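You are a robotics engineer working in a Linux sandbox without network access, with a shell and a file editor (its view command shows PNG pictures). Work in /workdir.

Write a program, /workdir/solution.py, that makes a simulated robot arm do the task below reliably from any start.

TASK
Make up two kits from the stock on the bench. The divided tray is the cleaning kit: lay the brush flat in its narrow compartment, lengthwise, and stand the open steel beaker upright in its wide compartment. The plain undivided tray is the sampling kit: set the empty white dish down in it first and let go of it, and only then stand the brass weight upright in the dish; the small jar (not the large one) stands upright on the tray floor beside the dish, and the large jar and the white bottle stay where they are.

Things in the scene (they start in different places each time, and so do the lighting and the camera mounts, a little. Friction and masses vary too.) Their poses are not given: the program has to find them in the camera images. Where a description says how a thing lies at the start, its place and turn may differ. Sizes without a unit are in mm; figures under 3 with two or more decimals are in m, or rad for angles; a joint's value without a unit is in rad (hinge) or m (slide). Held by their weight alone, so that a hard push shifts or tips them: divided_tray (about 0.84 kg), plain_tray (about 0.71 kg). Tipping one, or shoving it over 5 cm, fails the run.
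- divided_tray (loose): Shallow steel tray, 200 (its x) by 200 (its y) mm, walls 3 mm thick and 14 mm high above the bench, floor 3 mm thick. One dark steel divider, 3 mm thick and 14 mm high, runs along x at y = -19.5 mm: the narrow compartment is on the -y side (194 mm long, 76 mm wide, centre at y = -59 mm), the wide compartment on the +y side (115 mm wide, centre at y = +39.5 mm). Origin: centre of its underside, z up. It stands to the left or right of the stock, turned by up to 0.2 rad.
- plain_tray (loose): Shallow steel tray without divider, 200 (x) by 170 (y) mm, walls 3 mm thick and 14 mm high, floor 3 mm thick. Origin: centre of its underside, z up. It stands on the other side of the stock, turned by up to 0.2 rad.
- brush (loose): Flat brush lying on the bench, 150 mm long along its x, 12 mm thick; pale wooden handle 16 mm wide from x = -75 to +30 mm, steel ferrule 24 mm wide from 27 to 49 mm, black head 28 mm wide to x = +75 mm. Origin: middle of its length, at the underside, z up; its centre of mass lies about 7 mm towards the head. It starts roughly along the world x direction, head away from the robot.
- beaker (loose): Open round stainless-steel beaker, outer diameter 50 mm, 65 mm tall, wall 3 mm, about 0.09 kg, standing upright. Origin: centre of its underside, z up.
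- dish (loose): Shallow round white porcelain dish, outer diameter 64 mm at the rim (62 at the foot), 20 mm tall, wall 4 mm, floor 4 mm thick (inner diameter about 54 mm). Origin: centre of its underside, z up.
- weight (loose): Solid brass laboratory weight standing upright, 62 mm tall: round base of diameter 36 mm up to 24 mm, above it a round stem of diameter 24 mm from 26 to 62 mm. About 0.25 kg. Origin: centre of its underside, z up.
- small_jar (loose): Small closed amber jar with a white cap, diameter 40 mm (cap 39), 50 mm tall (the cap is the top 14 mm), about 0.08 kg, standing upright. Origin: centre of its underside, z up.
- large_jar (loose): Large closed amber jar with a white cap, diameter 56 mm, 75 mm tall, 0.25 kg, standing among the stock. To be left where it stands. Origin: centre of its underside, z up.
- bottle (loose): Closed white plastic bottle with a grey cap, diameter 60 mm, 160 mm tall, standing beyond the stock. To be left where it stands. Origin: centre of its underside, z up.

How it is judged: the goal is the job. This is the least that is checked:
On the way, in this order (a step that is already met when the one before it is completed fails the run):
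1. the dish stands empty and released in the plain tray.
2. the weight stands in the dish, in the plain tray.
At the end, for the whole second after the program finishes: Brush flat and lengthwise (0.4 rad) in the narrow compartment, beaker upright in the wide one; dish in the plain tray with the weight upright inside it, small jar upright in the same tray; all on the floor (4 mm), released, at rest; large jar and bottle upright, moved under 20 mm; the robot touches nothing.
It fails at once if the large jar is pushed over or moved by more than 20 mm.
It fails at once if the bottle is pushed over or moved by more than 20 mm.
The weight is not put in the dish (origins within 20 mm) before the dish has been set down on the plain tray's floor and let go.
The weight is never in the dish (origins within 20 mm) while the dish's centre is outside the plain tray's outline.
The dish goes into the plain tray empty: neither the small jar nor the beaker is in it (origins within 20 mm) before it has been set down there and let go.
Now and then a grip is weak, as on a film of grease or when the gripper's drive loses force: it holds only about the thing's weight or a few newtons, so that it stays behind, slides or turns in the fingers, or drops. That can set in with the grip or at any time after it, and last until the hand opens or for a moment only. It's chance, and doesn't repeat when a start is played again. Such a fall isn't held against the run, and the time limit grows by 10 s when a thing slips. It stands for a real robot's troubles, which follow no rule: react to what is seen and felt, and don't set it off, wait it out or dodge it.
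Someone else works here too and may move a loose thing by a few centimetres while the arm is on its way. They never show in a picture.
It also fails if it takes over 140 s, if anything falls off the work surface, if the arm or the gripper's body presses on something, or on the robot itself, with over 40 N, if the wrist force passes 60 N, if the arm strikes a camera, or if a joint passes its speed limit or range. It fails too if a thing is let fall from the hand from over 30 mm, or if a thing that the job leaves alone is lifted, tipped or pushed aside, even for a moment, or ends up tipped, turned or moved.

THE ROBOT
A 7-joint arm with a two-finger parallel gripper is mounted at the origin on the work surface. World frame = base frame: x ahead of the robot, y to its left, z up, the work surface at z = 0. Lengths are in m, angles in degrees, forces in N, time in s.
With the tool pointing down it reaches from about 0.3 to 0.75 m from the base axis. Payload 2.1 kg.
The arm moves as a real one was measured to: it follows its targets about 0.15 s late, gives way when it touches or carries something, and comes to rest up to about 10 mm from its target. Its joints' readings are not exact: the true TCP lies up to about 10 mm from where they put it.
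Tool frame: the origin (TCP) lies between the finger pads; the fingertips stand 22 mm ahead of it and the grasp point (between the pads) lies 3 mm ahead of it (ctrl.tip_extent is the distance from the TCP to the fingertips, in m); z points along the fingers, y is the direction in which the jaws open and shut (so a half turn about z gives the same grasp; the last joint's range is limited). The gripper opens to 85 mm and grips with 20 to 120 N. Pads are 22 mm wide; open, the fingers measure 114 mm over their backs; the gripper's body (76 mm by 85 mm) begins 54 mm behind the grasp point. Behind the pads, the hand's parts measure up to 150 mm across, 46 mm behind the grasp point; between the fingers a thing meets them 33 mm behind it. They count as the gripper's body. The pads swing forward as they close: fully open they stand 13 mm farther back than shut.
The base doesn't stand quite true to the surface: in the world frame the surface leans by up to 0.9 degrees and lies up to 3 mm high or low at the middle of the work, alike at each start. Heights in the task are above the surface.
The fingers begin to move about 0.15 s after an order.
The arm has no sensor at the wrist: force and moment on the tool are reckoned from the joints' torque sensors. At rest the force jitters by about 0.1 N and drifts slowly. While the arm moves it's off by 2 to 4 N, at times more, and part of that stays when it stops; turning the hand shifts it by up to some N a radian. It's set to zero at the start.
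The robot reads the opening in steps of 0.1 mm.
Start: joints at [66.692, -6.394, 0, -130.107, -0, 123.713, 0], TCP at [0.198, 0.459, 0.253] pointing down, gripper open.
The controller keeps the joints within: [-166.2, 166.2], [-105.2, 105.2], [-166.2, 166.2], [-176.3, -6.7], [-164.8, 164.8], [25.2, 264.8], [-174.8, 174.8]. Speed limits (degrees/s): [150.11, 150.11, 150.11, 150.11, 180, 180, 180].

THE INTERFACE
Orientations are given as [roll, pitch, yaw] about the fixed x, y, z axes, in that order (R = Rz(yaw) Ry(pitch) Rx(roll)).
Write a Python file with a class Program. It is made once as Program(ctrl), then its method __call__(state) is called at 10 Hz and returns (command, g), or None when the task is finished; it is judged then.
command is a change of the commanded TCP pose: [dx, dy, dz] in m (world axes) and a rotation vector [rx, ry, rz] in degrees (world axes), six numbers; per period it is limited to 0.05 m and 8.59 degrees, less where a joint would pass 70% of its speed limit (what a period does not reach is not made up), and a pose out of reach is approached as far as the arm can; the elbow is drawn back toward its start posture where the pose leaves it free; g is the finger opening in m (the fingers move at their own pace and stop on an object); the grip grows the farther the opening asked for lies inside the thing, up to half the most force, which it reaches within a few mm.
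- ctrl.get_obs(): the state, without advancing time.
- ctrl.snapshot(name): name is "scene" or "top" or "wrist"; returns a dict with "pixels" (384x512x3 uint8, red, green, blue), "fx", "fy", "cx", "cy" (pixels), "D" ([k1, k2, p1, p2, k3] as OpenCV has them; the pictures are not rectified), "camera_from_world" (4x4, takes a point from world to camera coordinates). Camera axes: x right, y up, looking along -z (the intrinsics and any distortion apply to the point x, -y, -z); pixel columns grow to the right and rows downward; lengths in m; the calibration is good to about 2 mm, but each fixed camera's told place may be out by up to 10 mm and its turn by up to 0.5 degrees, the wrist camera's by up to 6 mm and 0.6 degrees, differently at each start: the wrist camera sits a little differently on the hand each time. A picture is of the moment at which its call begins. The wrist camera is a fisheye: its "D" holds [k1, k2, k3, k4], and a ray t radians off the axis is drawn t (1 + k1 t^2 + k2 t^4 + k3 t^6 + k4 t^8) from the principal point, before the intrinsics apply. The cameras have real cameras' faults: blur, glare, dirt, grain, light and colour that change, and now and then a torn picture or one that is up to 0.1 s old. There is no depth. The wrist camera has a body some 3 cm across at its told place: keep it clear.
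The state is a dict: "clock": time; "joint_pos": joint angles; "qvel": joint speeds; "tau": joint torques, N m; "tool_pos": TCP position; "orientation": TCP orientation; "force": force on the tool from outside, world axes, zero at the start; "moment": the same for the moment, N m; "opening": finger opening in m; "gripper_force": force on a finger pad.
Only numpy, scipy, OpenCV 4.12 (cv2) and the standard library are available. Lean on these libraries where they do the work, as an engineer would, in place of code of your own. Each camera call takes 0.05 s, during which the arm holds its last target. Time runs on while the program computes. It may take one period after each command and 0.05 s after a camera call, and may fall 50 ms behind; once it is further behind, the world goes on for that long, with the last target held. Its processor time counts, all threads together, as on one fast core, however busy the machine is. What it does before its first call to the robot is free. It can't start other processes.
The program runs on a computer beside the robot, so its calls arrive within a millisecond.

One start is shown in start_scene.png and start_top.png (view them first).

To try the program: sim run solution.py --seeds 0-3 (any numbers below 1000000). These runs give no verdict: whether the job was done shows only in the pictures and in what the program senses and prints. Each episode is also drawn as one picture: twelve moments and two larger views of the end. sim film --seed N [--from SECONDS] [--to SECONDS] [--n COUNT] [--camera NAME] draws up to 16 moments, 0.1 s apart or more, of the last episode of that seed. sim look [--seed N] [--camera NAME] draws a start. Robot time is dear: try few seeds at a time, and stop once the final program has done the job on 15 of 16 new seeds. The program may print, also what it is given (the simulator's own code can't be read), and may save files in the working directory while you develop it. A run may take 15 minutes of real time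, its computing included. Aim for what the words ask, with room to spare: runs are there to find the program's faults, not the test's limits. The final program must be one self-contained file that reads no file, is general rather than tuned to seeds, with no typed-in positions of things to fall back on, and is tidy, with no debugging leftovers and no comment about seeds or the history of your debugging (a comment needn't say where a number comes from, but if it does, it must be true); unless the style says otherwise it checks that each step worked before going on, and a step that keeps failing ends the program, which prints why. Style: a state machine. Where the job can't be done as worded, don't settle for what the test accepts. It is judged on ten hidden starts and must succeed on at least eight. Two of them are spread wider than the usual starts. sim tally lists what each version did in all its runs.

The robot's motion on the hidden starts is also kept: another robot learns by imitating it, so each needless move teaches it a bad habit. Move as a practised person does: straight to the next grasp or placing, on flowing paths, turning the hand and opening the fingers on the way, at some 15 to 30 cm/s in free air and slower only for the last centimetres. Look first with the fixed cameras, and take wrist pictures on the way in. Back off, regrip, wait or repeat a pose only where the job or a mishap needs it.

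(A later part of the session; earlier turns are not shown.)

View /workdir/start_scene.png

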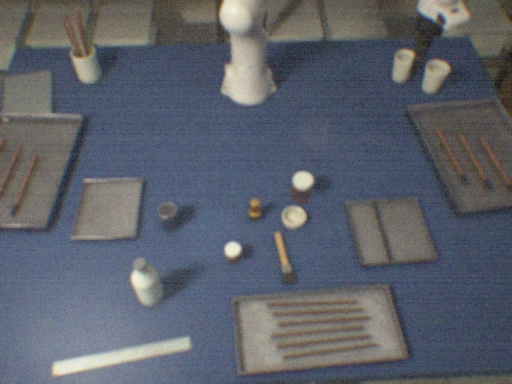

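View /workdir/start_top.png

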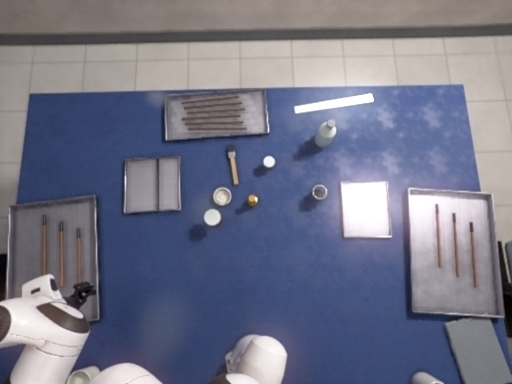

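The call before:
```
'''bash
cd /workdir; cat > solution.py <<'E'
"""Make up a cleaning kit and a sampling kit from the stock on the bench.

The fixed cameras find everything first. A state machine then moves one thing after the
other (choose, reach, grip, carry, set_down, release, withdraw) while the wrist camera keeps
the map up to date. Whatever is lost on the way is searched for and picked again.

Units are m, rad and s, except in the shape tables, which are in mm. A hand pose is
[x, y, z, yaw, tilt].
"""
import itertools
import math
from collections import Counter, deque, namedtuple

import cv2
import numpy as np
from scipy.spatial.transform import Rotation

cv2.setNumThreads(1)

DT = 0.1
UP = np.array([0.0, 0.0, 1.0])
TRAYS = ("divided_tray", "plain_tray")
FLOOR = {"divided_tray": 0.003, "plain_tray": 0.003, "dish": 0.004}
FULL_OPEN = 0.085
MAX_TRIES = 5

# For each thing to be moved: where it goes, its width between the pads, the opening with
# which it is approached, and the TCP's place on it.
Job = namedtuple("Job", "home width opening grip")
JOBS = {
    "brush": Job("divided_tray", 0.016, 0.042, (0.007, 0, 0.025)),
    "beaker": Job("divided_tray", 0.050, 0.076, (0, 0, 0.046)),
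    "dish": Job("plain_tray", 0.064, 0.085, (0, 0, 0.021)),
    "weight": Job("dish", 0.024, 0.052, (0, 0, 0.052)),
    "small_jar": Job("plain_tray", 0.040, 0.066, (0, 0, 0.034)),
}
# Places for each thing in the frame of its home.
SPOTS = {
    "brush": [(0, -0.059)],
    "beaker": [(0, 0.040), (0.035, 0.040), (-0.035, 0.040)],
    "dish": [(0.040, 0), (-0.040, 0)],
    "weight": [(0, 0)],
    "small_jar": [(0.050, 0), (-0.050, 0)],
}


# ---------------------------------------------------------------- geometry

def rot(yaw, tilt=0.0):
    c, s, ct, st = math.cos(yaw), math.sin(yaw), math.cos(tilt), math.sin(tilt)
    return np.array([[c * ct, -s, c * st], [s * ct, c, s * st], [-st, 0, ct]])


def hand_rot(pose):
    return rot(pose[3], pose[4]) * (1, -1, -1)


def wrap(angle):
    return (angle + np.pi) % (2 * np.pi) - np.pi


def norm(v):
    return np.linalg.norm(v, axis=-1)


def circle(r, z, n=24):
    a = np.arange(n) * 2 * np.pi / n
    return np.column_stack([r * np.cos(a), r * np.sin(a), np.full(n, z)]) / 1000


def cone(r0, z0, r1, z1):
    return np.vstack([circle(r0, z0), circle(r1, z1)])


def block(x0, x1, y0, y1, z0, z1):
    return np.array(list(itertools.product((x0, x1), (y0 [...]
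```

View /tmp/w3.png

```text
6 [0.3 0.9 6. ]
7 [0.3 0.9 6.1]
8 [0.6 1.  6.6]
9 [0.6 1.  6.6]
10 [0.4 0.9 6.2]
11 [0.4 0.9 6.2]
12 [0.3 0.9 6.1]
13 [0.3 0.9 6.1]
14 [0.3 0.9 6.1]
15 [0.3 0.9 6.1]
16 [0.3 0.9 6.1]
17 [0.3 0.9 6.1]
18 [0.3 0.9 6.1]
19 [0.3 0.9 6.1]
20 [0.3 0.9 6.1]
21 [0.3 0.9 6.1]
plain_tray [436.2 338.6 191.8] [ 453.9  344.2    0.1 -113.5] 0.83 6 37 ms
plain_tray [438.9 337.1 129.5] [ 452.   346.    -0.9 -121.4] 0.70 6 3 ms
plain_tray [444.7 341.2 106.4] [ 451.3  346.2   -2.6 -119.5] 0.95 5 2 ms
plain_tray [439.1 337.2  77.2] [ 450.4  346.9   -2.5 -118.8] 0.81 4 2 ms
plain_tray [439.9 338.8  27. ] [ 449.2  347.7   -3.  -117.9] 0.87 4 2 ms
plain_tray [444.3 345.7 109.1] [ 451.7  346.6   -2.8 -119.5] 0.97 5 2 ms
dish [457.7 144.  184.4] [444.5 155.3  -1.8   0. ] 0.91 4 6 ms
dish [442.5 133.1 132.8] [443.1 157.3  -0.9   0. ] 0.95 4 2 ms
dish [449.9 133.8 106.8] [443.  158.2  -2.8   0. ] 0.96 4 2 ms
weight [702.3  80.  189.8] [712.3  78.5  -1.4   0. ] 0.69 4 6 ms
weight [702.7  80.  127.3] [709.6  79.9   3.7   0. ] 0.69 4 7 ms
weight [709.2  81.1 107.2] [710.7  80.7  -0.3   0. ] 0.75 4 2 ms
beaker [612.2  12.6 185.3] [605.2   6.2  -0.7   0. ] 0.97 4 5 ms
beaker [594.    8.8 128.9] [605.1   8.8   0.1   0. ] 0.94 4 2 ms
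beaker [601.1   9.  106.7] [604.7   9.1  -0.6   0. ] 0.95 6 2 ms
small_jar [534.2 -82.9 183.4] [522.2 -90.7   3.8   0. ] 0.77 4 5 ms
small_jar [512.9 -85.4 131.2] [522.1 -88.4   3.8   0. ] 0.74 4 2 ms
small_jar [520.2 -86.8 106.6] [523.1 -87.6   0.2   0. ] 0.79 5 2 ms
brush [ 563.6 -220.   189.3] [ 568.7 -229.6    4.8 -413.6] 0.77 5 45 ms
brush [ 560.5 -223.8  129. ] [ 568.4 -227.9    6.2 -410.8] 0.74 4 48 ms
brush [ 566.8 -226.6  106.7] [ 568.5 -227.4    4.6 -409.9] 0.84 4 3 ms
divided_tray [ 504.7 -417.9  190.5] [ 501.4 -423.5    7.6   49.8] 0.90 5 34 ms
divided_tray [ 500.1 -417.7  128.2] [ 502.2 -422.     7.2   44.8] 0.84 4 3 ms
divided_tray [ 505.3 -422.1  107. ] [ 502.2 -421.4    6.3   45.3] 0.97 5 3 ms
6 [ 1.5  0.7 -0.1]
7 [ 1.3  0.7 -0.5]
8 [ 1.3  0.7 -0.5]
9 [ 1.2  0.7 -0.6]
10 [ 1.3  0.7 -0.5]
11 [ 1.3  0.7 -0.5]
12 [ 1.3  0.7 -0.5]
13 [ 1.3  0.7 -0.5]
14 [ 1.3  0.7 -0.5]
15 [ 1.3  0.6 -0.5]
16 [ 1.3  0.6 -0.5]
17 [ 1.3  0.7 -0.4]
18 [ 1.3  0.7 -0.5]
19 [ 1.3  0.7 -0.4]
20 [ 1.3  0.7 -0.4]
21 [1.6 0.7 0. ]
divided_tray [415.1 363.  192. ] [ 438.8  367.7   -0.7 -151.3] 0.86 6 47 ms
divided_tray [418.3 361.7 129.5] [ 436.9  368.3   -3.2 -149.1] 0.93 6 4 ms
divided_tray [423.9 366.2 106.5] [ 436.2  368.4   -4.1 -147.5] 0.94 6 3 ms
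dish [582.9 221.9 189.6] [603.5 218.   -0.    0. ] 0.68 5 8 ms
dish [580.5 218.1 128.7] [601.9 219.5   1.6   0. ] 0.62 6 11 ms
dish [587.  220.5 106.7] [602.3 220.   -1.9   0. ] 0.66 6 11 ms
brush [637.3 104.2 183.2] [649.2  92.5   2.3  26.8] 0.93 6 49 ms
brush [627.3  98.2 129. ] [647.5  93.9   5.7  25.5] 0.76 6 3 ms
brush [634.4  99.1 106.8] [647.7  94.4   3.   23.9] 0.94 6 3 ms
weight [500.   45.6 184.2] [502.7  33.5  -0.7   0. ] 0.77 4 6 ms
weight [479.4  40.9 131.6] [501.7  36.    0.    0. ] 0.67 6 3 ms
weight [486.8  40.9 106.7] [502.3  36.6  -2.4   0. ] 0.82 6 3 ms
small_jar [ 645.9 -135.2  189.8] [ 665.7 -145.9    3.3    0. ] 0.69 6 8 ms
small_jar [ 644.1 -136.3  128.1] [ 664.5 -144.1    5.9    0. ] 0.68 6 10 ms
small_jar [ 650.8 -137.6  107. ] [ 666.3 -143.3    0.5    0. ] 0.72 5 11 ms
beaker [ 531.9 -238.1  184.2] [ 532.8 -249.2    0.2    0. ] 0.97 6 7 ms
beaker [ 511.6 -234.   130.6] [ 533.2 -246.9    1.4    0. ] 0.95 6 3 ms
beaker [ 518.2 -237.4  106.7] [ 532.8 -246.     1.1    0. ] 0.81 6 2 ms
plain_tray [ 489.9 -427.   189.3] [ 501.4 -444.2    6.3 -108.4] 0.98 6 40 ms
plain_tray [ 486.3 -427.5  128.2] [ 501.7 -442.5    5.9 -110.3] 0.94 5 3 ms
plain_tray [ 491.3 -432.   107. ] [ 501.9 -442.     5.2 -110.6] 0.99 5 3 ms
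plain_tray [ 486.4 -426.9   75.7] [ 502.2 -441.3    5.6 -111.1] 0.91 6 3 ms
plain_tray [ 488.2 -427.8   35.5] [ 502.6 -440.3    4.7 -108.5] 0.90 5 3 ms
plain_tray [ 496.  -431.2  108.6] [ 502.7 -442.6    5.2 -110.9] 0.98 6 4 ms
```

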